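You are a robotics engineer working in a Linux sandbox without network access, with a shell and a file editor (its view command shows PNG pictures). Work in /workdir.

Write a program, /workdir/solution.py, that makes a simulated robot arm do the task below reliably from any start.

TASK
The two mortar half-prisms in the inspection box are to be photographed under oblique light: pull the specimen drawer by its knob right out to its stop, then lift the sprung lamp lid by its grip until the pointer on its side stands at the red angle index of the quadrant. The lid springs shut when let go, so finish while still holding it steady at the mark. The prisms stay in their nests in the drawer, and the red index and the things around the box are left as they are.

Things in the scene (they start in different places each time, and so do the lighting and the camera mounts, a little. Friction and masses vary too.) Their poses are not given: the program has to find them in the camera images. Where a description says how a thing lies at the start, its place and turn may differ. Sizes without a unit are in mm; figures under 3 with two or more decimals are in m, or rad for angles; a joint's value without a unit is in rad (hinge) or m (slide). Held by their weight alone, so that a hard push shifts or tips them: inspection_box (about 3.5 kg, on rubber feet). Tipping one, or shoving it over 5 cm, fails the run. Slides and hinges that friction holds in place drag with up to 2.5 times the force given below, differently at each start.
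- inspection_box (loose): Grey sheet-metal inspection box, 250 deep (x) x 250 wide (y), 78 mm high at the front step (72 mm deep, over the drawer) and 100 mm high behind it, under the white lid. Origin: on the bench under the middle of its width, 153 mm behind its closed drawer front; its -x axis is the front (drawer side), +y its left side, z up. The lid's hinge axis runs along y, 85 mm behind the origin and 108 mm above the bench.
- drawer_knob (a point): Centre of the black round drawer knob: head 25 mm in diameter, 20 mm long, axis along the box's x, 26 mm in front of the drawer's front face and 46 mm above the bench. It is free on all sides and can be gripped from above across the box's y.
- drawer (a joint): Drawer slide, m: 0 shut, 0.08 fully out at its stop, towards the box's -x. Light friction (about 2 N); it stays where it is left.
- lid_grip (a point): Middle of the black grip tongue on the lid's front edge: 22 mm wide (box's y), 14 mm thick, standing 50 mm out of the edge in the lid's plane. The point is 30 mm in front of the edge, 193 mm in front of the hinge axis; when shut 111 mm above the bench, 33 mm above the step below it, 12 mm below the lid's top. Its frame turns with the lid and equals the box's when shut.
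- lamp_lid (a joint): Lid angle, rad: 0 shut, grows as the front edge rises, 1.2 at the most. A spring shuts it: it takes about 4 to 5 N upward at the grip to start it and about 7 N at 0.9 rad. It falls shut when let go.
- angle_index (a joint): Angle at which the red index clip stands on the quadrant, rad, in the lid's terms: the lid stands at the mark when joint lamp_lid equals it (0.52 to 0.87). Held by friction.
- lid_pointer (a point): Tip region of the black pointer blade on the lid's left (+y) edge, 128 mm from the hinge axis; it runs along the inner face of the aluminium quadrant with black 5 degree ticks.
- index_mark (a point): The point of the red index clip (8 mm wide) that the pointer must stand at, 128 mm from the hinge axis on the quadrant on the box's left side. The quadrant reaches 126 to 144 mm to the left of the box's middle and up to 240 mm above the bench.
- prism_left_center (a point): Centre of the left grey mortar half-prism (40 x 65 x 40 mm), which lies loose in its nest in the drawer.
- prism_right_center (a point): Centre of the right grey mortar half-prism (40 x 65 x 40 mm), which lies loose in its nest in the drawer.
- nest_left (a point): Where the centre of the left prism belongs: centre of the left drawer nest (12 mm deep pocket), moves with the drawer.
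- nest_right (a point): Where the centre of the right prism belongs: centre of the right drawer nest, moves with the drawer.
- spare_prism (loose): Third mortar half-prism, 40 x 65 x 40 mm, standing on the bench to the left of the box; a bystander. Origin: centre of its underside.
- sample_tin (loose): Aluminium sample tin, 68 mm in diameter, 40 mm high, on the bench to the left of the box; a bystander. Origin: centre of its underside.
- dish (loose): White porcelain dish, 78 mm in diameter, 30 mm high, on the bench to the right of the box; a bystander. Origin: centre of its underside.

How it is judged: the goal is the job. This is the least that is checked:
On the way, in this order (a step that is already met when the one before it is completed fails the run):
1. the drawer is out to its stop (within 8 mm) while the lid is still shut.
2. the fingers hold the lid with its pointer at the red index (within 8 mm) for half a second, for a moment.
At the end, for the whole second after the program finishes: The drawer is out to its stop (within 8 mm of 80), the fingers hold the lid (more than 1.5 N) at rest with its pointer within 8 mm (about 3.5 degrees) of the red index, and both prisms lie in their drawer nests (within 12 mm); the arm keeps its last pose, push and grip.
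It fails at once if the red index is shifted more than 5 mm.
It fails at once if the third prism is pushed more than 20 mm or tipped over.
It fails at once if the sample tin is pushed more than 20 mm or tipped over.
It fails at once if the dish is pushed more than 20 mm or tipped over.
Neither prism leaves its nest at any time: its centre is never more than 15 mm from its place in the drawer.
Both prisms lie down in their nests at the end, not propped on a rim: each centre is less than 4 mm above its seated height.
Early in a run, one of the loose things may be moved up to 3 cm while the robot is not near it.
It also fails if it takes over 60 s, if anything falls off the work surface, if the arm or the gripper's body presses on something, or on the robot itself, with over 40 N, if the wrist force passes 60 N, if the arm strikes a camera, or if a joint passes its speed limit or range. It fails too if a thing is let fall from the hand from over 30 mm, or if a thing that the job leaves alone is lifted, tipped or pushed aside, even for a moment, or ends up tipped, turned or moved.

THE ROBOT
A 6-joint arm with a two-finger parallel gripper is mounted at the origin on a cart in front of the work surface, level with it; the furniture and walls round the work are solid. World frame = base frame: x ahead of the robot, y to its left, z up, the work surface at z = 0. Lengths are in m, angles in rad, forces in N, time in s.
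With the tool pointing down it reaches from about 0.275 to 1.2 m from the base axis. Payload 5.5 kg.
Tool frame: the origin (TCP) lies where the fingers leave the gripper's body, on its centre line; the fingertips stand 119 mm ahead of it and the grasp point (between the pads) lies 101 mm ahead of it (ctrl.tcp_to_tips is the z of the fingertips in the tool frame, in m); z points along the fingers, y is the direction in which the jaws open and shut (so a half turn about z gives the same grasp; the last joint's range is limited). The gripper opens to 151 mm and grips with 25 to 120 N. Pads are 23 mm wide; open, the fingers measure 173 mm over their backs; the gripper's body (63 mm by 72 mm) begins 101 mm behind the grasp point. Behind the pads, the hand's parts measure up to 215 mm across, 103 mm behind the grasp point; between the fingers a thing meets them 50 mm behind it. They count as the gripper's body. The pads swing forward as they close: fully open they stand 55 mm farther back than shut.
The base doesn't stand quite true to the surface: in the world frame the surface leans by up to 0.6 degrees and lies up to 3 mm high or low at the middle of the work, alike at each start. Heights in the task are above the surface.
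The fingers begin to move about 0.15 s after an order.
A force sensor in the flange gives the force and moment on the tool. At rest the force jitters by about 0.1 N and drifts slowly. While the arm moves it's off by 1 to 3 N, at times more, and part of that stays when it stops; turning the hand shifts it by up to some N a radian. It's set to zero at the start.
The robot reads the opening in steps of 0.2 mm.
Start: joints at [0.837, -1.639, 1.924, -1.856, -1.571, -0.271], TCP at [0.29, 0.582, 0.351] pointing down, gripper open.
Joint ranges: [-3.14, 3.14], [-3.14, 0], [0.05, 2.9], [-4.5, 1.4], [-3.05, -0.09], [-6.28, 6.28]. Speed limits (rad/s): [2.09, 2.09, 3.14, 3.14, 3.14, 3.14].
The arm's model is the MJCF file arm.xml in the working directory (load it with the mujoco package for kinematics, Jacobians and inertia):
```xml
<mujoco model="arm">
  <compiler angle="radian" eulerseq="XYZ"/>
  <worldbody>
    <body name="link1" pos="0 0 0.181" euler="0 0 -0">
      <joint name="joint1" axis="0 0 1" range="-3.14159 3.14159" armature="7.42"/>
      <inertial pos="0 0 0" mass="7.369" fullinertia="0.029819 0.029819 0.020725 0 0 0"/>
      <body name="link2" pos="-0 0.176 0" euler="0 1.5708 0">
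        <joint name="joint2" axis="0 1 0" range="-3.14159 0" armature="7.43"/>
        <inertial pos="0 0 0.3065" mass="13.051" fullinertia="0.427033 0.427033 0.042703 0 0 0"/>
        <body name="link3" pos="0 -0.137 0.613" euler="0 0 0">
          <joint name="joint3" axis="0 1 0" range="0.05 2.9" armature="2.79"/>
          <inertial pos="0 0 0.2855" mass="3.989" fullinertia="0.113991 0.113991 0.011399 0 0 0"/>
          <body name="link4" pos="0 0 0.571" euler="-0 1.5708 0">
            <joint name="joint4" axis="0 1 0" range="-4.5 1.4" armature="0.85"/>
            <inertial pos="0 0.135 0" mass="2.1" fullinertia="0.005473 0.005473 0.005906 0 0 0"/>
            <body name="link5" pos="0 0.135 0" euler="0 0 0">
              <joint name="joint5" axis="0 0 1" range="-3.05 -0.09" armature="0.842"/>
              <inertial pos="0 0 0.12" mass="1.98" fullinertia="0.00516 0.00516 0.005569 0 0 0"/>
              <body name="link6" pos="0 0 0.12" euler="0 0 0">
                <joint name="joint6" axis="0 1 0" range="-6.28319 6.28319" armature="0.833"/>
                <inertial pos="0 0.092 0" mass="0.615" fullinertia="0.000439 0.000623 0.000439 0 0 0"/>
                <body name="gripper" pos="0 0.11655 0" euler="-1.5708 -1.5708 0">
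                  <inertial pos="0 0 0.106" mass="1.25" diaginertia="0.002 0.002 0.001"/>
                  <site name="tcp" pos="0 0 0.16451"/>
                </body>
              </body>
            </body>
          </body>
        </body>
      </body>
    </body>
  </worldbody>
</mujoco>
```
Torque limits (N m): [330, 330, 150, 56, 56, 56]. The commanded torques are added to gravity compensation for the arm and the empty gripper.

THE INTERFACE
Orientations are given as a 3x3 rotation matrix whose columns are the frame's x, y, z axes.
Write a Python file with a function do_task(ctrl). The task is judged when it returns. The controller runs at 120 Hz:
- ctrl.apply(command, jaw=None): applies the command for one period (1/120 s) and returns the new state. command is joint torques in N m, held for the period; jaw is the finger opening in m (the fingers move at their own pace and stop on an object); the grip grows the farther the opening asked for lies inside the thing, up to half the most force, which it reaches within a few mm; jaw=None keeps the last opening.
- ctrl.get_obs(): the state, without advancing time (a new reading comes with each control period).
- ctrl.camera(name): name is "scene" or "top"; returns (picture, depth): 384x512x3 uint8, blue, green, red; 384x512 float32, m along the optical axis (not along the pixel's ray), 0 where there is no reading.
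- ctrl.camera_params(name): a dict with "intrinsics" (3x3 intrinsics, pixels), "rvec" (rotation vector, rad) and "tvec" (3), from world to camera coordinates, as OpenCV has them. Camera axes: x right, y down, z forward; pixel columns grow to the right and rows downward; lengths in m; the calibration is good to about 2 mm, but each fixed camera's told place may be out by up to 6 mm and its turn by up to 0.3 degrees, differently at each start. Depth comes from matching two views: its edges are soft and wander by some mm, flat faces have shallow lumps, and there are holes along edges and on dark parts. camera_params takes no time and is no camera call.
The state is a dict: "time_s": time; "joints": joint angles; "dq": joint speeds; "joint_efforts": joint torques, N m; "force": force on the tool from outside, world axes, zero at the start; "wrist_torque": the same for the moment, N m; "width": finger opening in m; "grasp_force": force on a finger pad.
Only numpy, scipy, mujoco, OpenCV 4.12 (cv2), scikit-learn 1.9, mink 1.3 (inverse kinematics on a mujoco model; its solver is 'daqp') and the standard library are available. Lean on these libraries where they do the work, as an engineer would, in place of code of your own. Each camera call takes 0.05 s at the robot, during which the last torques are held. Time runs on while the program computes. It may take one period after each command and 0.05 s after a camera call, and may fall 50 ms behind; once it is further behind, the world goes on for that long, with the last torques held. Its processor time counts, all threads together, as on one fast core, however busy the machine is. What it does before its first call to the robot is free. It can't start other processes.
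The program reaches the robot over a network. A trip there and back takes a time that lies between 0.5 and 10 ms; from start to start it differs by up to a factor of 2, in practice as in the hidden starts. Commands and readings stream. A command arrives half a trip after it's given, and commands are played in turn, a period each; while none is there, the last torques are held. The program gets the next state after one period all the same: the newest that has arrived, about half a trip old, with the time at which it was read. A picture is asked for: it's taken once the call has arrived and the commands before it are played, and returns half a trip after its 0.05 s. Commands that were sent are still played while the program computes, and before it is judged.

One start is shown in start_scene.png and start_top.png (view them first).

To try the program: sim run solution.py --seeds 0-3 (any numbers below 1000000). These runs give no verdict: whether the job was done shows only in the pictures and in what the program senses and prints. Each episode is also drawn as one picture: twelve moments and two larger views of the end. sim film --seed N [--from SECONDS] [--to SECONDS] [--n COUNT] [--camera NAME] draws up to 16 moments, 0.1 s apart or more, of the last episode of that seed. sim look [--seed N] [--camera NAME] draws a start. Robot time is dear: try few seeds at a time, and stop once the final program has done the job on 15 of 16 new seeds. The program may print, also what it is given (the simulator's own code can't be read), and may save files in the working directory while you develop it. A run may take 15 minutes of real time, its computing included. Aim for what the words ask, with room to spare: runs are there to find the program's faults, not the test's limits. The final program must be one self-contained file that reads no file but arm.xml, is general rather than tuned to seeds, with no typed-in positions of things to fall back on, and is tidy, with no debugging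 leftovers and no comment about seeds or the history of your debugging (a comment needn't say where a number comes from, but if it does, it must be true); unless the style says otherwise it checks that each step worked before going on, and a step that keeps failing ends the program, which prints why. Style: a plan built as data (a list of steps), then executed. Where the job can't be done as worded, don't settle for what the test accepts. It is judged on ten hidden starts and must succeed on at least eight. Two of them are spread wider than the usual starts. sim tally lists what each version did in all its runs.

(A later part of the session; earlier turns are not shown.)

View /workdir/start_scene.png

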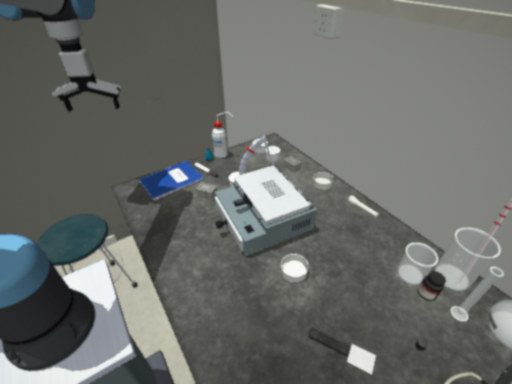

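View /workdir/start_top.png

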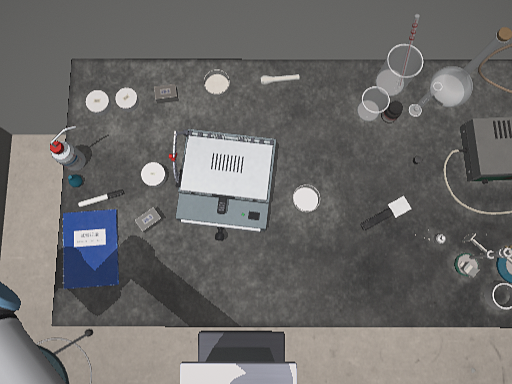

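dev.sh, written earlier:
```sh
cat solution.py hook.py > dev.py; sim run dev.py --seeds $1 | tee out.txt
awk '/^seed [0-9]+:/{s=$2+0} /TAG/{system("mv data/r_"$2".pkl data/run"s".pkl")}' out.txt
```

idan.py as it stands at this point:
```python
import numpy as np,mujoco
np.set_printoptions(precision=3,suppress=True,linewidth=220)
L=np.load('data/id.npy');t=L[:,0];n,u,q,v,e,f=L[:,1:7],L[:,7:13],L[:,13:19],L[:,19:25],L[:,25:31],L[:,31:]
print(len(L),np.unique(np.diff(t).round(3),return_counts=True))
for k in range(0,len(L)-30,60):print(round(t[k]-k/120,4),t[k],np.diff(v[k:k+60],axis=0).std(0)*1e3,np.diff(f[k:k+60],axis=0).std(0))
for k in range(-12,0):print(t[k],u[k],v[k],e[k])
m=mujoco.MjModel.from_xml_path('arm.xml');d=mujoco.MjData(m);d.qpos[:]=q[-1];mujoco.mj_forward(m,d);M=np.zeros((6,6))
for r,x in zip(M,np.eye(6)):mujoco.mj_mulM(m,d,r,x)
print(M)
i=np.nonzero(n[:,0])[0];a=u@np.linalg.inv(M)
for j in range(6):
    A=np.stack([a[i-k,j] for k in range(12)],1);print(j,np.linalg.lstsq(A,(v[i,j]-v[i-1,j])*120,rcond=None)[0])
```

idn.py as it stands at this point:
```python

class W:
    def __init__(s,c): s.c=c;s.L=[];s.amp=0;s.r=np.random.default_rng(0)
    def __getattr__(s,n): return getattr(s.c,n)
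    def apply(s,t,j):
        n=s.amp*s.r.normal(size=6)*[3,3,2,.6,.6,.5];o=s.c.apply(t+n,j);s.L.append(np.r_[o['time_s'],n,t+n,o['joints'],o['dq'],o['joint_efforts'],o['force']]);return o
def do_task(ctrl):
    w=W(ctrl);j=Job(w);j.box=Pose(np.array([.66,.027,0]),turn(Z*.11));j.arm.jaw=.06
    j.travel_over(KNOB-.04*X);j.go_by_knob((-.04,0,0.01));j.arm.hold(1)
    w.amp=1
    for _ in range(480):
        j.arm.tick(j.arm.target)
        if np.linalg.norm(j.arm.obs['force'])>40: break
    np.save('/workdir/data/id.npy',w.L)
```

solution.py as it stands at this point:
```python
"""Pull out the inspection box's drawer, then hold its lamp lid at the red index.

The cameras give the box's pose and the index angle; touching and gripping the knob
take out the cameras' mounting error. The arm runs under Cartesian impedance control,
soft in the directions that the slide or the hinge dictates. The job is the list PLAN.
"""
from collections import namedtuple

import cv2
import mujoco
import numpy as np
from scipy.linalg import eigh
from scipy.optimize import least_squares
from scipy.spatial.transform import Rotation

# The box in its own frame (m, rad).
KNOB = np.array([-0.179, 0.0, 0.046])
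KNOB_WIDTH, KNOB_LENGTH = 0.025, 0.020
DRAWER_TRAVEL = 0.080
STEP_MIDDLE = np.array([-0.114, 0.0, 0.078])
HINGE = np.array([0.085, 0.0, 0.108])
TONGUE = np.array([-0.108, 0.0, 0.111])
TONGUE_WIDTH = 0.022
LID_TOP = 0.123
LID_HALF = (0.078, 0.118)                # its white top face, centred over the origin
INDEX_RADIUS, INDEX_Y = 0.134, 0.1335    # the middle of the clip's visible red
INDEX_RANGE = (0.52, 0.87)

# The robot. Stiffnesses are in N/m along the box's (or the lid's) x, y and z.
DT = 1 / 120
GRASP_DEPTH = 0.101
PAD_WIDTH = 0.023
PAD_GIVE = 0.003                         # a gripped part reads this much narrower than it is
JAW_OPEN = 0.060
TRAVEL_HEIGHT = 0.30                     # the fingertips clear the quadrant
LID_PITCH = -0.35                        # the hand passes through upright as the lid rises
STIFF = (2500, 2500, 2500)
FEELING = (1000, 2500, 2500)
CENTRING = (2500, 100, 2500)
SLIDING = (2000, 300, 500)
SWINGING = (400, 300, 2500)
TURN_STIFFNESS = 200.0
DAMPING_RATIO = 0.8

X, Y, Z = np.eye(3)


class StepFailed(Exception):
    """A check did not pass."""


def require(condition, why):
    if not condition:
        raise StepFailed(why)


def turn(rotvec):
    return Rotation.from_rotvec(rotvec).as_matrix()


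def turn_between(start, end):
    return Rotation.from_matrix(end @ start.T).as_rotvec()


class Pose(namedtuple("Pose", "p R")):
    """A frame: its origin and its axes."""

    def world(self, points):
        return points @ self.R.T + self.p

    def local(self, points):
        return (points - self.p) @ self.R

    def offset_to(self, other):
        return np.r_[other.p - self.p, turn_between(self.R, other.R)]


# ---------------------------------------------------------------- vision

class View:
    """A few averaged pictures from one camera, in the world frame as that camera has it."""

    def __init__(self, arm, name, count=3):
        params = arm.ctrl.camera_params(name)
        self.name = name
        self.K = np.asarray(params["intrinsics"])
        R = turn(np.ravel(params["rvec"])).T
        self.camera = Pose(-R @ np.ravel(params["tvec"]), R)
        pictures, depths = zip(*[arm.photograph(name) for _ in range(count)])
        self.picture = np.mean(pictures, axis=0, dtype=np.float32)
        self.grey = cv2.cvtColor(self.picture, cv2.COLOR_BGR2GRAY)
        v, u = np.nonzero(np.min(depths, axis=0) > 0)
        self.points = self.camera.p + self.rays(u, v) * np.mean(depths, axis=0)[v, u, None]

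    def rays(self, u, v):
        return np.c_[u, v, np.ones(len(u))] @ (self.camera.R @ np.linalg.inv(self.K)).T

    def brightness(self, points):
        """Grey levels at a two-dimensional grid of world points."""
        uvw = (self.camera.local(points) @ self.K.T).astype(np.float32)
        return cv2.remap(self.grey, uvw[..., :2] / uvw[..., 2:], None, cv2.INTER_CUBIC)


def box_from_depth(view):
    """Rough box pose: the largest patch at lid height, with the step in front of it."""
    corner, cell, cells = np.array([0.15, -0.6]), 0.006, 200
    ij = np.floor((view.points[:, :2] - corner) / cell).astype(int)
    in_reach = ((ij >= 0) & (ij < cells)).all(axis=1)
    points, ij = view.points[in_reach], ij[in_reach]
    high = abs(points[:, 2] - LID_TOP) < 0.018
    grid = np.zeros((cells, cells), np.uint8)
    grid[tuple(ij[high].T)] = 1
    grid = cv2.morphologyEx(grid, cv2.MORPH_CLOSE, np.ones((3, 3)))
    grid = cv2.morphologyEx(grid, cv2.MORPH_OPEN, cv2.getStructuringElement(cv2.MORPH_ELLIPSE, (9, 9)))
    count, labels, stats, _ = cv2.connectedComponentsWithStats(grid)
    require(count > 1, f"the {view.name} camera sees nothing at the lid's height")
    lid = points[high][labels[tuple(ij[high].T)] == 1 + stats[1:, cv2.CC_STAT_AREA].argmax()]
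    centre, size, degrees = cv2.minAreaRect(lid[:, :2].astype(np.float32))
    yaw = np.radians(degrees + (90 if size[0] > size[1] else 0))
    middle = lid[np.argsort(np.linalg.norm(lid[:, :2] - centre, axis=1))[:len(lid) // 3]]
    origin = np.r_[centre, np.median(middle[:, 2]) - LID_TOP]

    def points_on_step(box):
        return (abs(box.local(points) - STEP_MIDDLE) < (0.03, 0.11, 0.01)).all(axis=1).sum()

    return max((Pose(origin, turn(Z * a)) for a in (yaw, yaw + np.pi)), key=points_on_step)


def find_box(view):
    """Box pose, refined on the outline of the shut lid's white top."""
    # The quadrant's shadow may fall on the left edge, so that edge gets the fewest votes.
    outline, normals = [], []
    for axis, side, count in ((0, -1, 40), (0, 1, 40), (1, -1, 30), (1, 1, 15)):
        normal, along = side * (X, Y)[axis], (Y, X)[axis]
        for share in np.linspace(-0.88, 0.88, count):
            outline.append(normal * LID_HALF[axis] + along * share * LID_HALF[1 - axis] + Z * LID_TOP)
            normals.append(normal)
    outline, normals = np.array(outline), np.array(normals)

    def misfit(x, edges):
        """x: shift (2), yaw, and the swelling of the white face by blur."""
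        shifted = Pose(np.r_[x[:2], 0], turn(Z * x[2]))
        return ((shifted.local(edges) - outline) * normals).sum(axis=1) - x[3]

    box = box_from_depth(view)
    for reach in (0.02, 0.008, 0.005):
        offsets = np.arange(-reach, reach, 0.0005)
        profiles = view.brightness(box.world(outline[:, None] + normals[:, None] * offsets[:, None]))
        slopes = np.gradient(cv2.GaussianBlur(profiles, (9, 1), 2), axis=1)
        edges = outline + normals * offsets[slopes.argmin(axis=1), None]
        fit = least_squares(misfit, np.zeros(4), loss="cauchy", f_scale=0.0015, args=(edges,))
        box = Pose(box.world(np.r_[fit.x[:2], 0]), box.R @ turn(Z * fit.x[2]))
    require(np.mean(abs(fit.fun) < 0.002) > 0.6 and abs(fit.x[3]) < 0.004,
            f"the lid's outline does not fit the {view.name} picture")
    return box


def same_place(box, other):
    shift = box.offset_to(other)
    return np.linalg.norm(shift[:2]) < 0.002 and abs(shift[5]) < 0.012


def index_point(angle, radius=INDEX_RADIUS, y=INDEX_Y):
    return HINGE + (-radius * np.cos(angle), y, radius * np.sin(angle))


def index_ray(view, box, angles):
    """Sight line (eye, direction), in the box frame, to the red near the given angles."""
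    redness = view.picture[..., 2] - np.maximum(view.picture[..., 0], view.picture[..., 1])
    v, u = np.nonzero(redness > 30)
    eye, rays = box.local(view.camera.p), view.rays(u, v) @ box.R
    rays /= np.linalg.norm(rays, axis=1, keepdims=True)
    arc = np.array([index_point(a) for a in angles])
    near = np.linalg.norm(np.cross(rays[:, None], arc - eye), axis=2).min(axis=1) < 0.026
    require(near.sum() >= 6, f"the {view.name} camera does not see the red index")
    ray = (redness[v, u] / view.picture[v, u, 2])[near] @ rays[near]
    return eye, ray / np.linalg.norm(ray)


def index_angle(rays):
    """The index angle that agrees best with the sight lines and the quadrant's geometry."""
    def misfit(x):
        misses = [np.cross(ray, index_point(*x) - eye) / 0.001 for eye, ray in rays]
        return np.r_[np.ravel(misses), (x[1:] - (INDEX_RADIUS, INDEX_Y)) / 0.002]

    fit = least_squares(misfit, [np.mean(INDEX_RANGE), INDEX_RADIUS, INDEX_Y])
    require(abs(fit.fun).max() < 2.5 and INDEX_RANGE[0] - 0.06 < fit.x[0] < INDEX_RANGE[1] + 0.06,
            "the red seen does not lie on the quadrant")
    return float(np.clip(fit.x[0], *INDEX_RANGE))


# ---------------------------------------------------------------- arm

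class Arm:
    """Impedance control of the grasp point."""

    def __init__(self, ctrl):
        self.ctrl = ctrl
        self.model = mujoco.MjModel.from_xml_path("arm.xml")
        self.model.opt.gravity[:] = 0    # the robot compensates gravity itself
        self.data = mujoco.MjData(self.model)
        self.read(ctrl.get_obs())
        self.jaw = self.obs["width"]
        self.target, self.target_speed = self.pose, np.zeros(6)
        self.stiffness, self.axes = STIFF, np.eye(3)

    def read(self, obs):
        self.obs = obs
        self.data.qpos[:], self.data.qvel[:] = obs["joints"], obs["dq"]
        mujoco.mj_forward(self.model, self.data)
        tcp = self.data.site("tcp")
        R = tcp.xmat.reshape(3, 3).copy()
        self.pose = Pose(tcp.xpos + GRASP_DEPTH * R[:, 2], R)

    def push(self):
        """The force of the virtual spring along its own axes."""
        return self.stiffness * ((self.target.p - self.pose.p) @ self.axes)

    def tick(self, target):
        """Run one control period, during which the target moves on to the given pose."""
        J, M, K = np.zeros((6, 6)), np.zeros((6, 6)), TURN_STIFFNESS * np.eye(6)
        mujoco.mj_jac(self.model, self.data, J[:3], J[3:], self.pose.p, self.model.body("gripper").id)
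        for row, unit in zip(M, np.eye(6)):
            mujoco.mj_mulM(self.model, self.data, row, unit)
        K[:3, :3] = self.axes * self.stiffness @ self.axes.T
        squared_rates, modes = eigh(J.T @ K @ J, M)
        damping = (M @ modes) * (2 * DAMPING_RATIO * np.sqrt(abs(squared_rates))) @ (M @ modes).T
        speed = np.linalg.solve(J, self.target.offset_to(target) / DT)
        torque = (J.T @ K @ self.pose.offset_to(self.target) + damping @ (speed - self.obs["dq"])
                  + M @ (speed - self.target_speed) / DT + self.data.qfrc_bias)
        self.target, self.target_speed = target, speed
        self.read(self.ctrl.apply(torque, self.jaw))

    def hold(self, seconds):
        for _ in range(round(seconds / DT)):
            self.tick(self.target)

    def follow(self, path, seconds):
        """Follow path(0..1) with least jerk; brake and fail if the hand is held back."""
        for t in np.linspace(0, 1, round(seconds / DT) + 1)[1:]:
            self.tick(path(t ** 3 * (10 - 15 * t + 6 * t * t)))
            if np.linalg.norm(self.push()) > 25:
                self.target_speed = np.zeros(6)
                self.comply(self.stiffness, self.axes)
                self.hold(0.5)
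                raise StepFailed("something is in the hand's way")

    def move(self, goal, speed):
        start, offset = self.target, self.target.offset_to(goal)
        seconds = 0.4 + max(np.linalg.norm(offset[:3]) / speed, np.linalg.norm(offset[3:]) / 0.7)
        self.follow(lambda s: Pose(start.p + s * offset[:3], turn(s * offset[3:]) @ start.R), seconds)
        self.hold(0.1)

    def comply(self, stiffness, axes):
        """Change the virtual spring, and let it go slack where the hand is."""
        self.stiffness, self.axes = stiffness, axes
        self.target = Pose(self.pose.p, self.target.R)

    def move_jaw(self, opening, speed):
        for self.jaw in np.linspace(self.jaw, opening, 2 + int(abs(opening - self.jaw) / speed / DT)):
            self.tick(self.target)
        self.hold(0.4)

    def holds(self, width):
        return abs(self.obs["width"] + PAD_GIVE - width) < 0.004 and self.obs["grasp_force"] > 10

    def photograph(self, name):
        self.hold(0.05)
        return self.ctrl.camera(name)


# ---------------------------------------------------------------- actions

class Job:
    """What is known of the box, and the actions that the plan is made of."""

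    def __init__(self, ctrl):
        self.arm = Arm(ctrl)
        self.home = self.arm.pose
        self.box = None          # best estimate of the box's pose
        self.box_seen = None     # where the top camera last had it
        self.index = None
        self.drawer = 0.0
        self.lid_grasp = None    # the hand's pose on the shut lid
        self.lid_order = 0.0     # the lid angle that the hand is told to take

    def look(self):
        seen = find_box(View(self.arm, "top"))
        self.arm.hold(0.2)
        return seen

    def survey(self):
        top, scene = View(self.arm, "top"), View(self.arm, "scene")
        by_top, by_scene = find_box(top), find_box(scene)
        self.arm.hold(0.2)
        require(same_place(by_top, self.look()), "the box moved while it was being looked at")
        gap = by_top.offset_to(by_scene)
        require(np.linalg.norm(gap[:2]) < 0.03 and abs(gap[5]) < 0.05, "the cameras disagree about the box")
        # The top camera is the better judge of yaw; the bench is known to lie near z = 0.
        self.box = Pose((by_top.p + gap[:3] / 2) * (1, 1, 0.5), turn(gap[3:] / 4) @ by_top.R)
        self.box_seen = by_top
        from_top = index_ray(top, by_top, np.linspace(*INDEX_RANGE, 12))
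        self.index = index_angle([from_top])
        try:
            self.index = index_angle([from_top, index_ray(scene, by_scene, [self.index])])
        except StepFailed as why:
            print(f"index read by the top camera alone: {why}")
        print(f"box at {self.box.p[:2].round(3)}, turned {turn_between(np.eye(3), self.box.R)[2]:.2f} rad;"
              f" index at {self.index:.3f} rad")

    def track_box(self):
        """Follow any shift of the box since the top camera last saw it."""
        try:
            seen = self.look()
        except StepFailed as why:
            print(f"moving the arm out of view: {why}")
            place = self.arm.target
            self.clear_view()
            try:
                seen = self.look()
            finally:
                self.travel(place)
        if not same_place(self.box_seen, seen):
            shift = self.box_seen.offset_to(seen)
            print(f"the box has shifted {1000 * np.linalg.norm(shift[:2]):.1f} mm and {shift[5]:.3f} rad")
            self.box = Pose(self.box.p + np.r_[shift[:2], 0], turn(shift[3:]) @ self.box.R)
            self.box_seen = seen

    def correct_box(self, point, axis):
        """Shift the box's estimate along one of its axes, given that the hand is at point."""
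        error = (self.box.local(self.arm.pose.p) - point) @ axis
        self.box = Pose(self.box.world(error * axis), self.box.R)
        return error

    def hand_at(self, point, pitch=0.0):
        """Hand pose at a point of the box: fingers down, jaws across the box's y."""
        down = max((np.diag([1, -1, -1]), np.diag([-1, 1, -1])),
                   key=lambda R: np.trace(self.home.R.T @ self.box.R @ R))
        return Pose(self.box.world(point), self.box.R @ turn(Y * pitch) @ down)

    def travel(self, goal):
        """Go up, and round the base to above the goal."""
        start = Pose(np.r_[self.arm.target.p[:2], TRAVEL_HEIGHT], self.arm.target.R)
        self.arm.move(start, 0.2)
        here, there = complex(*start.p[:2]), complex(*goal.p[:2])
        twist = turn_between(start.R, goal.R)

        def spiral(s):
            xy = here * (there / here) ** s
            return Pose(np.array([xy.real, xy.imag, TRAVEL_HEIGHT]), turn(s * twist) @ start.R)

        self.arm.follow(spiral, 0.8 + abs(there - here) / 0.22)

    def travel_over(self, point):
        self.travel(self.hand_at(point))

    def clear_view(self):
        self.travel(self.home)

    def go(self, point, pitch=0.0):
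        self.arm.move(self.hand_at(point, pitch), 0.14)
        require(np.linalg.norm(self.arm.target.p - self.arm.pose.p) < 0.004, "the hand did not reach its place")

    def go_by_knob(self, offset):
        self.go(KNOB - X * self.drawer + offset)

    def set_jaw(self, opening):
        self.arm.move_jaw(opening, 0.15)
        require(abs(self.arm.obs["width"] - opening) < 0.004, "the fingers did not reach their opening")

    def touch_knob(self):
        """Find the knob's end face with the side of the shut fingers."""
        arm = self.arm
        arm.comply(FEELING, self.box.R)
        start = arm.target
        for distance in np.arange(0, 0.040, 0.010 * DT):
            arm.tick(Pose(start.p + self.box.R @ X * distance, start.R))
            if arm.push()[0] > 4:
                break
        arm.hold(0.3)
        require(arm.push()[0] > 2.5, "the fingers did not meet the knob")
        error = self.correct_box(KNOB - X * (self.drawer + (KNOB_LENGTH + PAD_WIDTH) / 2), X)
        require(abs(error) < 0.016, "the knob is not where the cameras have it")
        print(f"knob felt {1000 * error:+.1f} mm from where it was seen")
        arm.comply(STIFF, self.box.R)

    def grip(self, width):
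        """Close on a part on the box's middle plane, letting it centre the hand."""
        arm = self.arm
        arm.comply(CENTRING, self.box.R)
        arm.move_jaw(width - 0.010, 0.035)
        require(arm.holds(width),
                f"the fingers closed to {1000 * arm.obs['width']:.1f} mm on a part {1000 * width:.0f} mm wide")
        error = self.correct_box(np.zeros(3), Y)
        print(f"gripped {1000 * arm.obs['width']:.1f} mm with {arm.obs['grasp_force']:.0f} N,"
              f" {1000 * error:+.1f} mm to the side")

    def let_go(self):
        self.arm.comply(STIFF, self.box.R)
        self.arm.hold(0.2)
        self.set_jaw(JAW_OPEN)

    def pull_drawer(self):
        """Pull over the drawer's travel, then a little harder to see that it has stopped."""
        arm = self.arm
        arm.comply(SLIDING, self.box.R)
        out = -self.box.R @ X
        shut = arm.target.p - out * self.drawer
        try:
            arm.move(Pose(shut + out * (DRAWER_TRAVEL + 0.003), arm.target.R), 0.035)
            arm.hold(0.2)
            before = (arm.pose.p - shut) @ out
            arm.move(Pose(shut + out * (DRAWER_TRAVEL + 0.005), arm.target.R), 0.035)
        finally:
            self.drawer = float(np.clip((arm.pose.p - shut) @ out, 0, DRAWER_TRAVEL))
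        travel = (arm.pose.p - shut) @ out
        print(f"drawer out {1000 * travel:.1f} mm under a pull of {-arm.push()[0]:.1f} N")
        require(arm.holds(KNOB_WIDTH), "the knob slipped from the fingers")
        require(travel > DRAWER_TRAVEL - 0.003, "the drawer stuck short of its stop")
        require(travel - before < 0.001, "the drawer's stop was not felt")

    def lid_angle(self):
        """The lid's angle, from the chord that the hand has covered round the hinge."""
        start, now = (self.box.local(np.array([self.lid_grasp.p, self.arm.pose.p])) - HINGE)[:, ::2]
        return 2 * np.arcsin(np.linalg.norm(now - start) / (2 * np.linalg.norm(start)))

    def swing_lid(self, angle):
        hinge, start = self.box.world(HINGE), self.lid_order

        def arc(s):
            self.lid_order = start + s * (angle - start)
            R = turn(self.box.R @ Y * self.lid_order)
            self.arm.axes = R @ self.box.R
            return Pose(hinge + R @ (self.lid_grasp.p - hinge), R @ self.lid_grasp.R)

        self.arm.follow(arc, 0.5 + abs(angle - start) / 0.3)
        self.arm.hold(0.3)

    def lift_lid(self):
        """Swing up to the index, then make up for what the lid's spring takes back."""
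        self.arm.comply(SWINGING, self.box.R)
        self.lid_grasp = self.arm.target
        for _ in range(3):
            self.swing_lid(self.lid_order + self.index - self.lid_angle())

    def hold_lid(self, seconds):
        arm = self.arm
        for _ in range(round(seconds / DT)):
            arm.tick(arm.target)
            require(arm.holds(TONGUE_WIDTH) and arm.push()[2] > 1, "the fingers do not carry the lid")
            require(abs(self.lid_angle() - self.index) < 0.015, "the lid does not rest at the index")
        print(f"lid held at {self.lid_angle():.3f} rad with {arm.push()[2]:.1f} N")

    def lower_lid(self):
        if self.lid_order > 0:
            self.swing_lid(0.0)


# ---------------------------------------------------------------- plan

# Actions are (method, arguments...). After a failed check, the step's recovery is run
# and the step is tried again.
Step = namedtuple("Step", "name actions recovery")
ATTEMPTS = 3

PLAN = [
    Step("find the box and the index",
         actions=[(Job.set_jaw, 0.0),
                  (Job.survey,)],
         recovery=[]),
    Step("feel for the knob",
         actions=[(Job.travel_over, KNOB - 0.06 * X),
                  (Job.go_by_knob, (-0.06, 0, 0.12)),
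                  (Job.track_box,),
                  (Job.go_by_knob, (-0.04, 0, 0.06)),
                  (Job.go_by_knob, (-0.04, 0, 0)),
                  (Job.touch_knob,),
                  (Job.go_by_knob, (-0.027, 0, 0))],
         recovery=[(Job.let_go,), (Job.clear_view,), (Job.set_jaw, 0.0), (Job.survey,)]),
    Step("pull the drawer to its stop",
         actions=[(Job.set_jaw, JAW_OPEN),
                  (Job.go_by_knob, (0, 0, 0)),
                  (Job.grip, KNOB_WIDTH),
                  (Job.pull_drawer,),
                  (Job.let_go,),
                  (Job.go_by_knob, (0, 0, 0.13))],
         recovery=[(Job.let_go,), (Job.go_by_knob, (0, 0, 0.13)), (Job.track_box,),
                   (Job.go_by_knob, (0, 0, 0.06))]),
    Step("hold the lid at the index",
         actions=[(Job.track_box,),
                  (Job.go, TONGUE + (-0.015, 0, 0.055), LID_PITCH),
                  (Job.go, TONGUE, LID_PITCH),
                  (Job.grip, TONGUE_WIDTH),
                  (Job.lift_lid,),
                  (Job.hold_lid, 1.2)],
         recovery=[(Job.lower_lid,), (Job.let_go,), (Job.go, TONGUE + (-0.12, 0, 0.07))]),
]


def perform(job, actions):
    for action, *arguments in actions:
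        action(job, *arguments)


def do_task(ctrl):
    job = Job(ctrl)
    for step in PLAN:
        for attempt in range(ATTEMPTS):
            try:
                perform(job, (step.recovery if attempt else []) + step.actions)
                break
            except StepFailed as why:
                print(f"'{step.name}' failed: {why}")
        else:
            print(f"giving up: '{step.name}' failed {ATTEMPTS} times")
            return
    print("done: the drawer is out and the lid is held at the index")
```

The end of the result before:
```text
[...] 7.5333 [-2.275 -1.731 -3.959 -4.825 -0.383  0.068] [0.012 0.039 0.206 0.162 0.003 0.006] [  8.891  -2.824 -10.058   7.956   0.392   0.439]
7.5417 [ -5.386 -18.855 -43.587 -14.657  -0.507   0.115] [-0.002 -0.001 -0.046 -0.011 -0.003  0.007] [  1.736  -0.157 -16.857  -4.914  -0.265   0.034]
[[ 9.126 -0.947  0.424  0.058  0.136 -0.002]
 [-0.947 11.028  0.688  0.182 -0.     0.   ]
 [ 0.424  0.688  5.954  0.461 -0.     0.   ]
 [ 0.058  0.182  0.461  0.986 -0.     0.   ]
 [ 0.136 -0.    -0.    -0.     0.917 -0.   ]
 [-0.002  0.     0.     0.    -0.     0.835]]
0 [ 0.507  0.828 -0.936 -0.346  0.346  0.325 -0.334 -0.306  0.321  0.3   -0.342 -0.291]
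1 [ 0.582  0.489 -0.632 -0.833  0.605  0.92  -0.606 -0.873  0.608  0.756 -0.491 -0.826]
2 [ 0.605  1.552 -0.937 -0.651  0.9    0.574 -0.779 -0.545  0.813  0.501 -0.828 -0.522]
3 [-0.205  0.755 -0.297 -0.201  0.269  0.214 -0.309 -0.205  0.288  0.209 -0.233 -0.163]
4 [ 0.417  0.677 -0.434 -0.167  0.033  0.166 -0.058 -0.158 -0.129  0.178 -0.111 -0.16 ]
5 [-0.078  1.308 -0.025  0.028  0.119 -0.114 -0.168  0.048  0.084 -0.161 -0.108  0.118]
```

```bash
cd /workdir; cat solution.py idn.py | sed 's/DAMPING_RATIO = 0.8/DAMPING_RATIO = 0.35/; s/range(480)/range(960)/; s/\[3,3,2,.6,.6,.5\]/[8,8,4,1.2,1.2,1]/' > f5.py; sim run f5.py --seeds 12; cat > idan.py <<'E'
import numpy as np,mujoco
from scipy.linalg import eigh
np.set_printoptions(precision=2,suppress=True,linewidth=220)
L=np.load('data/id.npy');t=L[:,0];n,u,q,v,e,f=L[:,1:7],L[:,7:13],L[:,13:19],L[:,19:25],L[:,25:31],L[:,31:]
m=mujoco.MjModel.from_xml_path('arm.xml');d=mujoco.MjData(m);d.qpos[:]=q[-1];mujoco.mj_forward(m,d);M=np.zeros((6,6))
for r,x in zip(M,np.eye(6)):mujoco.mj_mulM(m,d,r,x)
i=np.nonzero(n[:,0])[0];N=8;print(len(i))
A=np.hstack([v[i-k] for k in range(1,N+1)]+[u[i-k] for k in range(N)]);C=np.linalg.lstsq(A,v[i],rcond=None)[0].T;print('res',(A@C.T-v[i]).std(0)*1e3)
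def G(f):
    z=np.exp(-2j*np.pi*f/120)
    return np.linalg.solve(np.eye(6)-sum(C[:,6*k:6*k+6]*z**(k+1) for k in range(N)),sum(C[:,6*(N+k):6*(N+k)+6]*z**(k+1) for k in range(N)))
for f in(3,5,8,12,15,18,20,22,24,26,28,30,32,35,40,45,50,55):
    g=np.diag(G(f)@M)*2j*np.pi*f;print(f,abs(g),np.degrees(np.angle(g)).round())
s=d.site('tcp');J=np.zeros((6,6));mujoco.mj_jac(m,d,J[:3],J[3:],s.xpos+.101*s.xmat.reshape(3,3)[:,2],m.body('gripper').id)
for k,kr,ze,taps in((2500,200,.8,[1]),(2500,200,.5,[1]),(2000,120,.6,[.5,.5]),(2000,120,.5,[.5,.5]),(2000,120,.5,[1/3]*3),(2000,120,.6,[1/3]*3),(2000,120,.5,[.45,.2,.35])):
    K=J.T@np.diag([k]*3+[kr]*3)@J;w,P=eigh(K,M);D=(M@P)*(2*ze*w**.5)@(M@P).T;F=np.arange(1.5,60,.25);E=[]
    for f in F:
        z=np.exp(-2j*np.pi*f/120);E.append(np.linalg.eigvals(G(f)@(D*sum(a*z**j for j,a in enumerate(taps))+K/(2j*np.pi*f))))
    E=np.array(E);h=F>12;print(k,kr,ze,np.round(taps,2),w**.5,'HF gain',abs(E[h]).max().round(2),F[h][abs(E[h]).max(1).argmax()],'min|1+L|',abs(1+E[~h]).min().round(2),abs(1+E[h]).min().round(2))
E
python3 idan.py
```

```text
seed 12: ran (16.82 s)
  peaks (forces smoothed over 0.04 s; joint_speed as a share of its limit): {'wrist_N': 4.29, 'joint_speed': 0.31}
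seed 12 drawn, picture: /workdir/pics/film_21_12.png
1 run
960
res [0.99 1.05 1.06 1.01 0.98 1.  ]
3 [1.   0.99 0.99 1.01 1.01 1.01] [-12. -12. -13. -12. -12. -11.]
5 [1.   0.99 0.98 1.01 1.01 1.01] [-22. -22. -22. -21. -21. -21.]
8 [1.   0.98 0.93 1.01 1.02 1.02] [-35. -36. -36. -35. -35. -35.]
12 [1.   0.95 0.81 1.01 1.03 1.02] [-54. -55. -55. -54. -54. -53.]
15 [0.99 0.9  0.64 1.   1.03 1.03] [-68. -68. -66. -67. -68. -67.]
18 [0.97 0.82 0.38 0.99 1.04 1.05] [-81. -80. -66. -81. -81. -80.]
20 [0.95 0.75 0.24 0.97 1.05 1.06] [-89. -86. -21. -89. -90. -89.]
22 [0.93 0.66 0.61 0.95 1.06 1.08] [-96. -89.  24. -97. -99. -98.]
24 [0.93 0.59 1.53 0.91 1.07 1.09] [-102.  -82.   20. -101. -107. -108.]
26 [0.93 0.7  3.27 0.94 1.09 1.1 ] [-107.  -66.   -4. -101. -116. -117.]
28 [0.96 1.1  5.32 1.21 1.11 1.11] [-111.  -69.  -48. -105. -126. -126.]
30 [1.07 1.42 5.32 1.4  1.13 1.12] [-115.  -81.  -90. -123. -135. -135.]
32 [1.25 1.86 4.6  1.4  1.14 1.14] [-123.  -97. -116. -138. -144. -143.]
35 [1.43 2.22 3.93 1.39 1.17 1.18] [-143. -128. -141. -155. -157. -157.]
40 [1.51 2.16 3.49 1.4  1.23 1.23] [-173. -167. -171. -180. -179.  179.]
45 [1.57 2.13 3.32 1.45 1.32 1.28] [163. 165. 161. 157. 158. 157.]
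50 [1.71 2.19 3.22 1.49 1.37 1.36] [138. 139. 137. 133. 135. 134.]
55 [1.79 2.3  3.48 1.56 1.48 1.45] [113. 115. 116. 112. 113. 112.]
2500 200 0.8 [1] [ 3.34  4.62  8.29 16.19 25.22 28.6 ] HF gain 1.24 28.5 min|1+L| 0.52 0.18
2500 200 0.5 [1] [ 3.34  4.62  8.29 16.19 25.22 28.6 ] HF gain 0.78 28.5 min|1+L| 0.44 0.24
2000 120 0.6 [0.5 0.5] [ 2.72  3.77  7.22 12.54 21.61 24.8 ] HF gain 0.66 28.5 min|1+L| 0.45 0.35
2000 120 0.5 [0.5 0.5] [ 2.72  3.77  7.22 12.54 21.61 24.8 ] HF gain 0.56 28.5 min|1+L| 0.41 0.45
2000 120 0.5 [0.33 0.33 0.33] [ 2.72  3.77  7.22 12.54 21.61 24.8 ] HF gain 0.36 28.0 min|1+L| 0.32 0.7
2000 120 0.6 [0.33 0.33 0.33] [ 2.72  3.77  7.22 12.54 21.61 24.8 ] HF gain 0.41 28.0 min|1+L| 0.33 0.65
2000 120 0.5 [0.45 0.2  0.35] [ 2.72  3.77  7.22 12.54 21.61 24.8 ] HF gain 0.29 12.25 min|1+L| 0.33 0.71
```

```bash
cd /workdir; python3 - <<'E'
src=open('idan.py').read();exec(src.split('for f in(3')[0]);exec([l for l in src.split('\n') if l.startswith('s=d.site')][0])
for k,kr,ze in((2000,120,.6),(1500,150,.5),(1500,150,.6),(1500,120,.6),(1200,150,.6),(1200,120,.6),(1200,120,.7)):
  taps=[.4,.2,.4];K=J.T@np.diag([k]*3+[kr]*3)@J;w,P=eigh(K,M);D=(M@P)*(2*ze*w**.5)@(M@P).T;F=np.arange(1.5,60,.25);print(k,kr,ze,w**.5)
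  for ex in(-1,0,1,2):
    E=[]
    for f in F:
        z=np.exp(-2j*np.pi*f/120);E.append(np.linalg.eigvals(z**ex*G(f)@(D*sum(a*z**j for j,a in enumerate(taps))+K/(2j*np.pi*f))))
    E=np.array(E);h=F>12;print('   extra',ex,'HF',abs(E[F>18]).max().round(2),'min|1+L|',abs(1+E[~h]).min().round(2))
E
```

```text
960
res [0.99 1.05 1.06 1.01 0.98 1.  ]
2000 120 0.6 [ 2.72  3.77  7.22 12.54 21.61 24.8 ]
   extra -1 HF 0.32 min|1+L| 0.6
   extra 0 HF 0.32 min|1+L| 0.33
   extra 1 HF 0.32 min|1+L| 0.06
   extra 2 HF 0.32 min|1+L| 0.07
1500 150 0.5 [ 2.76  3.82  6.58 14.02 20.32 22.82]
   extra -1 HF 0.24 min|1+L| 0.6
   extra 0 HF 0.24 min|1+L| 0.36
   extra 1 HF 0.24 min|1+L| 0.13
   extra 2 HF 0.24 min|1+L| 0.03
1500 150 0.6 [ 2.76  3.82  6.58 14.02 20.32 22.82]
   extra -1 HF 0.27 min|1+L| 0.63
   extra 0 HF 0.27 min|1+L| 0.38
   extra 1 HF 0.27 min|1+L| 0.13
   extra 2 HF 0.27 min|1+L| 0.03
1500 120 0.6 [ 2.59  3.58  6.42 12.54 19.53 22.15]
   extra -1 HF 0.27 min|1+L| 0.64
   extra 0 HF 0.27 min|1+L| 0.4
   extra 1 HF 0.27 min|1+L| 0.16
   extra 2 HF 0.27 min|1+L| 0.04
1200 150 0.6 [ 2.62  3.61  6.05 14.02 19.03 21.15]
   extra -1 HF 0.24 min|1+L| 0.65
   extra 0 HF 0.24 min|1+L| 0.42
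   extra 1 HF 0.24 min|1+L| 0.19
   extra 2 HF 0.24 min|1+L| 0.05
1200 120 0.6 [ 2.47  3.41  5.89 12.54 18.18 20.41]
   extra -1 HF 0.24 min|1+L| 0.66
   extra 0 HF 0.24 min|1+L| 0.44
   extra 1 HF 0.24 min|1+L| 0.22
   extra 2 HF 0.24 min|1+L| 0.01
1200 120 0.7 [ 2.47  3.41  5.89 12.54 18.18 20.41]
   extra -1 HF 0.27 min|1+L| 0.67
   extra 0 HF 0.27 min|1+L| 0.43
   extra 1 HF 0.27 min|1+L| 0.21
   extra 2 HF 0.27 min|1+L| 0.03
```

```bash
cd /workdir; python3 - <<'E'
s=open('solution.py').read()
def rep(a,b):
    global s
    assert s.count(a)==1,a
    s=s.replace(a,b)
a=s.index('STIFF = (');b=s.index('\nX, Y, Z')
s=s[:a]+'''STIFF = (1200, 1200, 1200)
CENTRING = (1200, 100, 1200)
SLIDING = (1200, 300, 500)
SWINGING = (400, 300, 1200)
TURN_STIFFNESS = 120.0
DAMPING_RATIO = 0.6
NOTCH = np.array([0.4, 0.2, 0.4])        # keeps the damping off the arm's resonance near 30 Hz
MOST_PUSH = 20.0
'''+s[b:]
rep("arm.comply(FEELING,","arm.comply(STIFF,")
rep("self.push()) > 25","self.push()) > MOST_PUSH")
rep('''        self.stiffness, self.axes = STIFF, np.eye(3)
''','''        self.speed_errors = np.zeros((len(NOTCH), 6))
        self.stiffness, self.axes = STIFF, np.eye(3)
''')
rep('''        torque = (J.T''','''        self.speed_errors = np.vstack([speed - self.obs["dq"], self.speed_errors[:-1]])
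        torque = (J.T''')
rep('damping @ (speed - self.obs["dq"])','damping @ (NOTCH @ self.speed_errors)')
rep("DRAWER_TRAVEL + 0.005","DRAWER_TRAVEL + 0.008");rep("DRAWER_TRAVEL + 0.003","DRAWER_TRAVEL + 0.0055")
rep("        self.hold(0.1)\n","        self.hold(0.15)\n")
open('solution.py','w').write(s)
s=open('an.py').read();rep("'q3'","'force jitter',np.percentile(abs(d['log'][2:,7:10]-d['log'][:-2,7:10]),[50,99]),'q3'");open('an.py','w').write(s)
E
sh dev.sh 12-14; python3 an.py 12 13 14;python3 -c "
import numpy as np,pickle;np.set_printoptions(precision=3,suppress=True,linewidth=220)
L=pickle.load(open('data/run12.pkl','rb'))['log']
for l in L[::60]:print(l[:12])"
```

View /workdir/pics/a.png

```text
seed 12: ran (36.36 s)
  peaks (forces smoothed over 0.04 s; joint_speed as a share of its limit): {'wrist_N': 10.63, 'joint_speed': 0.31}
  printed:
    box at [0.674 0.027], turned 0.11 rad; index at 0.651 rad
    knob felt -3.3 mm from where it was seen
    gripped 21.5 mm with 61 N, +2.3 mm to the side
    drawer out 80.1 mm under a pull of 9.4 N
    gripped 19.2 mm with 61 N, -0.1 mm to the side
    lid held at 0.651 rad with 3.3 N
    done: the drawer is out and the lid is held at the index
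    TAG -0.02994
seed 13: ran (36.22 s)
  peaks (forces smoothed over 0.04 s; joint_speed as a share of its limit): {'wrist_N': 10.63, 'joint_speed': 0.31}
  printed:
    box at [ 0.685 -0.016], turned 0.23 rad; index at 0.562 rad
    knob felt -3.1 mm from where it was seen
    gripped 21.2 mm with 61 N, -0.1 mm to the side
    drawer out 80.2 mm under a pull of 9.4 N
    gripped 18.9 mm with 61 N, -0.1 mm to the side
    lid held at 0.563 rad with 2.7 N
    done: the drawer is out and the lid is held at the index
    TAG 0.01198
seed 14: ran (37.43 s)
  peaks (forces smoothed over 0.04 s; joint_speed as a share of its limit): {'wrist_N': 10.41, 'joint_speed': 0.33}
  printed:
    box at [ 0.64  -0.106], turned 0.42 rad; index at 0.761 rad
    knob felt -3.0 mm from where it was seen
    gripped 21.4 mm with 61 N, -4.6 mm to the side
    drawer out 80.2 mm under a pull of 9.4 N
    gripped 19.0 mm with 60 N, -0.3 mm to the side
    lid held at 0.761 rad with 3.1 N
    done: the drawer is out and the lid is held at the index
    TAG -0.00589
seed 12 drawn, picture: /workdir/pics/film_24_12.png
seed 13 drawn, picture: /workdir/pics/film_24_13.png
seed 14 drawn, picture: /workdir/pics/film_24_14.png
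3 run
12 scene 371 slope,height [-0.031  0.015] angle by height -0.006
   drawer by picture 77.5 radial push 1.06 max push 9.4 force jitter [0.222 1.82 ] q3 2.54
13 top 103 slope,height [0.011 0.016] angle by height 0.024
13 scene 398 slope,height [-0.027  0.015] angle by height -0.003
   drawer by picture 78.5 radial push 0.16 max push 9.4 force jitter [0.218 1.268] q3 2.5
14 top 722 slope,height [-0.051  0.015] angle by height -0.001
14 scene 60 slope,height [-0.059  0.014] angle by height -0.042
   drawer by picture 79.0 radial push 0.87 max push 9.4 force jitter [0.22  1.415] q3 2.47
[ 0.008  0.29   0.581  0.249 -0.002  0.001  0.001 -0.039 -0.402  0.199  0.151  0.   ]
[ 0.508  0.29   0.581  0.249  0.002 -0.009 -0.003 -0.07   0.37  -0.463  0.102  0.   ]
[ 1.008  0.29   0.581  0.249 -0.002 -0.001  0.016 -0.311  0.122 -0.124  0.027  0.   ]
[ 1.575  0.29   0.581  0.249 -0.046 -0.056 -0.023 -0.261  0.28  -0.205  0.     0.   ]
[ 2.45   0.29   0.581  0.249 -0.06  -0.194 -0.132 -0.884  0.011  0.105  0.     0.   ]
[ 3.075  0.29   0.581  0.262 -0.171 -0.177  0.282 -0.65   0.122 -0.601  0.     0.   ]
[ 3.575  0.29   0.581  0.299 -0.099 -0.081  1.049 -0.673  0.498 -0.15   0.     0.   ]
[ 4.075  0.298  0.573  0.3    0.233 -0.078 -0.026 -1.466  1.698  0.503 -0.     0.   ]
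[ 4.575  0.347  0.514  0.3    0.736 -1.464 -0.027 -0.33   0.752  0.765 -0.     0.   ]
[ 5.075  0.418  0.389  0.3    1.057 -3.99  -0.113 -0.491  0.614 -0.647  0.     0.   ]
[ 5.575  0.461  0.23   0.3   -0.06  -6.289 -0.142 -0.25   1.616 -0.332  0.     0.   ]
[ 6.075  0.461  0.097  0.3   -1.973 -6.849 -0.082 -0.281  1.287  0.361  0.     0.   ]
[ 6.575  0.445  0.023  0.3   -2.952 -5.296 -0.064 -0.324  1.783 -0.289  0.     0.   ]
[ 7.075  0.438  0.004  0.3   -2.139 -2.759 -0.051  0.793  2.561  0.198  0.     0.   ]
[ 7.575  0.437  0.002  0.277 -0.628 -0.756 -0.271  0.757  1.968  1.278 -0.     0.   ]
[ 8.075  0.436  0.002  0.193  0.259 -0.005 -1.009 -0.435  2.382 -0.398 -0.     0.   ]
[ 8.575  0.436  0.002  0.166  0.328  0.139 -0.913  0.02   1.77   0.474 -0.     0.   ]
[ 9.258  0.437  0.002  0.165  0.117  0.067 -0.088  0.123  2.253  0.784  0.     0.   ]
[ 9.758  0.451  0.003  0.12   0.736  0.11  -0.439  0.641  1.716 -0.314  0.     0.   ]
[10.258  0.456  0.004  0.106  1.133  0.252 -1.166  0.18   2.646  0.388  0.     0.   ]
[10.758  0.456  0.004  0.058  1.012  0.154 -0.604  0.457  1.04   0.096  0.     0.   ]
[11.258  0.456  0.004  0.046  0.046  0.099  0.12   0.404  1.045  0.262  0.     0.   ]
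[11.758  0.461  0.004  0.046  0.168  0.075 -0.048 -0.067  2.512 -0.104 -0.     0.   ]
[12.258  0.466  0.005  0.046  0.26   0.075 -0.135  0.058  1.92   0.107  0.     0.   ]
[12.758  0.471  0.005  0.046  0.317  0.129 -0.153 -0.275  2.296  0.297  0.     0.   ]
[13.258  0.472  0.005  0.046  4.022  0.086 -0.027 -5.848  2.315  1.815 -0.     2.803]
[13.758  0.466  0.005  0.045  0.137 -0.046  0.03   0.208  2.115  0.119  0.     0.   ]
[14.258  0.466  0.005  0.045 -0.011 -0.017 -0.013  0.623  2.417  0.361  0.011  0.   ]
[14.758  0.466  0.005  0.045 -0.039 -0.021  0.034  0.819  2.065  0.268  0.06   0.   ]
[15.258  0.489  0.007  0.045  0.379  0.21  -0.165  0.675  2.293  0.158  0.06   0.   ]
[15.758  0.492  0.007  0.045  0.436  0.031 -0.031 -0.093  2.055 -0.01   0.059  0.   ]
[16.258  0.492  0.007  0.045  0.211  0.034 -0.076  0.165  2.257 -0.091  0.042  0.   ]
[16.758  0.492  0.01   0.046 -0.124 -0.251 -0.349 -0.413  0.515  2.746  0.025  7.709]
[17.258  0.492  0.01   0.046 -0.095 -0.252 -1.12   0.814  1.433  1.074  0.022 60.848]
[17.758  0.491  0.01   0.046 -2.137  0.011  0.005  2.295  1.948  0.459  0.022 60.798]
[18.258  0.475  0.008  0.046 -3.135  0.022  0.04   3.64   2.056  1.054  0.022 60.796]
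[18.758  0.449  0.005  0.046 -4.079  0.044  0.108  3.633  1.909  1.174  0.022 60.815]
[19.258  0.425  0.003  0.046 -4.478  0.068  0.17   3.225  1.358  0.877  0.022 60.83 ]
[19.758  0.413  0.001  0.046 -4.968  0.069  0.131  5.962 -0.461 -3.436  0.022 60.625]
[20.258  0.413  0.001  0.046 -6.492  0.094  0.205  7.423  2.003  0.137  0.022 61.211]
[20.758  0.413  0.001  0.046 -8.646  0.096  0.202 11.647  2.153 -0.515  0.022 61.091]
[21.258  0.413  0.001  0.046 -0.23  -0.011 -0.052  1.977  2.665 -0.058  0.022 61.16 ]
[21.758  0.413  0.001  0.045 -0.346  0.31   0.827  0.201  1.893  0.417  0.058  0.   ]
[22.258  0.413  0.001  0.053 -0.426  0.131  0.5    0.507  1.91  -0.944  0.06   0.   ]
[22.758  0.414  0.001  0.127 -1.002  0.2    1.355 -0.017  1.808 -0.446  0.06   0.   ]
[23.258  0.414  0.002  0.174 -1.097  0.055  1.232  0.477  1.933 -0.217  0.06   0.   ]
[23.95   0.413  0.002  0.175 -0.272 -0.174 -0.041  0.526  2.143 -0.565  0.06   0.   ]
[24.45   0.438  0.004  0.174  0.205 -0.107 -0.331  0.087  2.487  0.375  0.06   0.   ]
[24.95   0.522  0.013  0.168  1.113 -0.055 -1.26   0.776  2.99  -0.955  0.06   0.   ]
[25.45   0.548  0.016  0.166  1.064  0.072 -1.135  0.096  1.93  -0.307  0.06   0.   ]
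[25.95   0.555  0.017  0.137  1.117  0.088 -0.543  0.467  2.41  -0.018  0.06   0.   ]
[26.45   0.562  0.017  0.111  1.512  0.216 -1.576  0.451  1.795  0.153  0.06   0.   ]
[26.95   0.562  0.017  0.111  0.053  0.054  0.052  0.39   1.892  0.162  0.051  0.   ]
[27.45   0.562  0.017  0.111 -0.001  0.038 -0.02   0.503  2.203  0.159  0.033  0.   ]
[27.95   0.562  0.017  0.112  0.281 -0.015 -0.845  2.051  0.425 -1.753  0.019 60.147]
[28.45   0.562  0.017  0.112  0.008 -0.002  0.056  2.23   1.602 -1.729  0.019 60.272]
[28.95   0.562  0.017  0.122  0.068  0.016  3.857 -0.88   2.649 -3.564  0.019 60.627]
[29.45   0.567  0.018  0.156  0.331  0.057  4.696  0.502  2.737 -3.84   0.019 60.365]
[29.95   0.581  0.019  0.196  0.694  0.085  5.966  2.314  2.241 -3.269  0.019 60.34 ]
[30.45   0.596  0.021  0.221  0.968  0.083  6.061  1.02   2.309 -3.371  0.019 60.407]
[30.95   0.6    0.021  0.227  1.034  0.08   4.664 -0.506  2.322 -3.286  0.019 60.486]
[31.45   0.601  0.021  0.228  1.042  0.078  3.5   -1.769  2.249 -3.219  0.019 60.527]
[31.95   0.602  0.021  0.23   1.062  0.079  3.345 -1.512  1.829 -2.992  0.019 60.55 ]
[32.45   0.602  0.021  0.23   1.059  0.08   3.291 -1.163  1.58  -2.813  0.019 60.554]
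[32.95   0.602  0.021  0.23   1.057  0.079  3.296 -1.288  1.731 -3.055  0.019 60.554]
[33.45   0.602  0.021  0.23   1.057  0.081  3.313 -1.643  1.846 -2.836  0.019 60.553]
[33.95   0.602  0.021  0.23   1.056  0.081  3.328 -1.206  1.653 -2.792  0.019 60.555]
[34.8    0.602  0.021  0.23   1.056  0.08   3.325 -1.366  1.284 -2.873  0.019 60.536]
```

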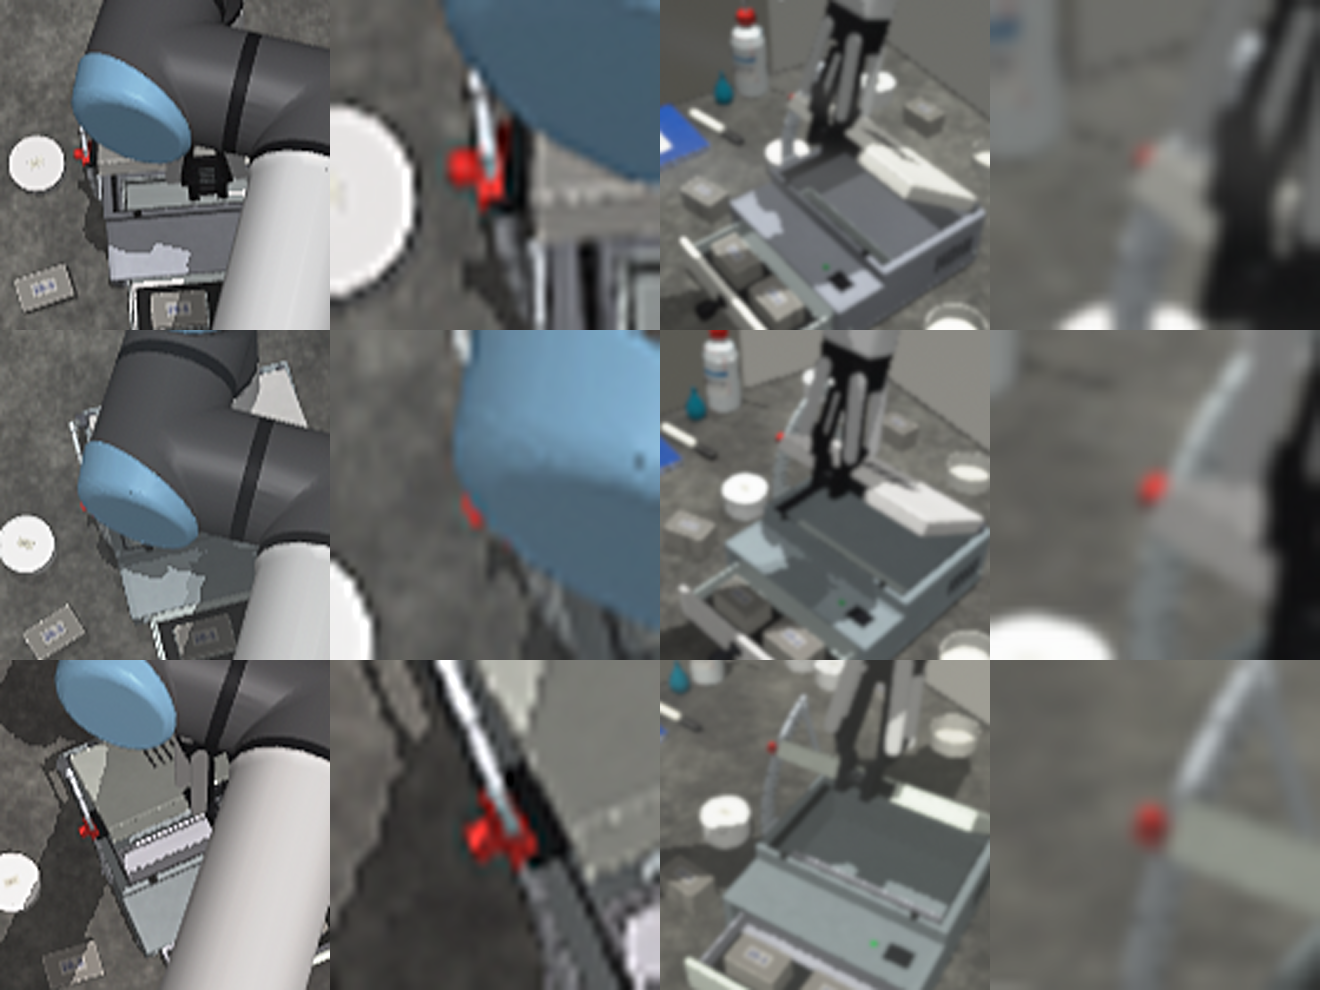

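```bash
cd /workdir; sim run solution.py --seeds 100-107
```

```text
seed 100: ran (36.01 s)
  peaks (forces smoothed over 0.04 s; joint_speed as a share of its limit): {'wrist_N': 10.34, 'joint_speed': 0.3}
  printed:
    box at [ 0.699 -0.059], turned -0.11 rad; index at 0.870 rad
    knob felt -4.5 mm from where it was seen
    gripped 21.4 mm with 61 N, +5.1 mm to the side
    drawer out 80.1 mm under a pull of 9.4 N
    gripped 19.0 mm with 61 N, -0.3 mm to the side
    lid held at 0.870 rad with 3.2 N
    done: the drawer is out and the lid is held at the index
seed 101: ran (35.52 s)
  peaks (forces smoothed over 0.04 s; joint_speed as a share of its limit): {'wrist_N': 10.46, 'joint_speed': 0.31}
  printed:
    box at [ 0.698 -0.011], turned 0.15 rad; index at 0.633 rad
    knob felt -2.2 mm from where it was seen
    gripped 21.4 mm with 61 N, +0.8 mm to the side
    drawer out 80.1 mm under a pull of 9.4 N
    gripped 19.0 mm with 61 N, -0.3 mm to the side
    lid held at 0.633 rad with 3.1 N
    done: the drawer is out and the lid is held at the index
seed 102: ran (35.69 s)
  peaks (forces smoothed over 0.04 s; joint_speed as a share of its limit): {'wrist_N': 10.76, 'joint_speed': 0.33}
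  printed:
    box at [ 0.636 -0.053], turned -0.03 rad; index at 0.776 rad
    knob felt -4.8 mm from where it was seen
    gripped 21.2 mm with 61 N, -2.2 mm to the side
    drawer out 80.2 mm under a pull of 9.4 N
    gripped 18.7 mm with 61 N, -0.2 mm to the side
    lid held at 0.776 rad with 2.8 N
    done: the drawer is out and the lid is held at the index
seed 103: ran (36.55 s)
  peaks (forces smoothed over 0.04 s; joint_speed as a share of its limit): {'wrist_N': 10.65, 'joint_speed': 0.33}
  printed:
    box at [ 0.656 -0.085], turned 0.13 rad; index at 0.836 rad
    knob felt -1.5 mm from where it was seen
    gripped 21.5 mm with 61 N, -1.8 mm to the side
    drawer out 80.1 mm under a pull of 9.4 N
    gripped 19.2 mm with 61 N, -0.1 mm to the side
    lid held at 0.836 rad with 3.2 N
    done: the drawer is out and the lid is held at the index
seed 104: ran (35.54 s)
  peaks (forces smoothed over 0.04 s; joint_speed as a share of its limit): {'wrist_N': 10.35, 'joint_speed': 0.29}
  printed:
    box at [0.658 0.017], turned -0.24 rad; index at 0.664 rad
    knob felt +0.9 mm from where it was seen
    gripped 21.5 mm with 61 N, +2.5 mm to the side
    drawer out 80.1 mm under a pull of 9.4 N
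    gripped 19.2 mm with 61 N, -0.5 mm to the side
    lid held at 0.664 rad with 3.1 N
    done: the drawer is out and the lid is held at the index
seed 105: ran (35.12 s)
  peaks (forces smoothed over 0.04 s; joint_speed as a share of its limit): {'wrist_N': 10.79, 'joint_speed': 0.32}
  printed:
    box at [0.634 0.049], turned 0.18 rad; index at 0.676 rad
    knob felt -5.1 mm from where it was seen
    gripped 21.4 mm with 61 N, -3.2 mm to the side
    drawer out 80.2 mm under a pull of 9.4 N
    gripped 19.0 mm with 61 N, +0.0 mm to the side
    lid held at 0.676 rad with 3.3 N
    done: the drawer is out and the lid is held at the index
seed 106: ran (36.41 s)
  peaks (forces smoothed over 0.04 s; joint_speed as a share of its limit): {'wrist_N': 10.59, 'joint_speed': 0.3}
  printed:
    box at [0.668 0.037], turned 0.06 rad; index at 0.870 rad
    knob felt +0.7 mm from where it was seen
    gripped 21.2 mm with 61 N, +4.3 mm to the side
    drawer out 80.1 mm under a pull of 9.4 N
    gripped 18.9 mm with 61 N, -0.5 mm to the side
    lid held at 0.870 rad with 3.0 N
    done: the drawer is out and the lid is held at the index
seed 107: ran (35.26 s)
  peaks (forces smoothed over 0.04 s; joint_speed as a share of its limit): {'wrist_N': 10.52, 'joint_speed': 0.3}
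  printed:
    box at [0.668 0.016], turned -0.06 rad; index at 0.707 rad
    knob felt -3.9 mm from where it was seen
    gripped 21.4 mm with 61 N, +4.9 mm to the side
    drawer out 80.1 mm under a pull of 9.4 N
    gripped 19.0 mm with 61 N, -0.3 mm to the side
    lid held at 0.707 rad with 3.3 N
    done: the drawer is out and the lid is held at the index
seed 100 drawn, picture: /workdir/pics/film_32_100.png
seed 101 drawn, picture: /workdir/pics/film_32_101.png
seed 102 drawn, picture: /workdir/pics/film_32_102.png
seed 103 drawn, picture: /workdir/pics/film_32_103.png
seed 104 drawn, picture: /workdir/pics/film_32_104.png
seed 105 drawn, picture: /workdir/pics/film_32_105.png
seed 106 drawn, picture: /workdir/pics/film_32_106.png
seed 107 drawn, picture: /workdir/pics/film_32_107.png
8 run
```

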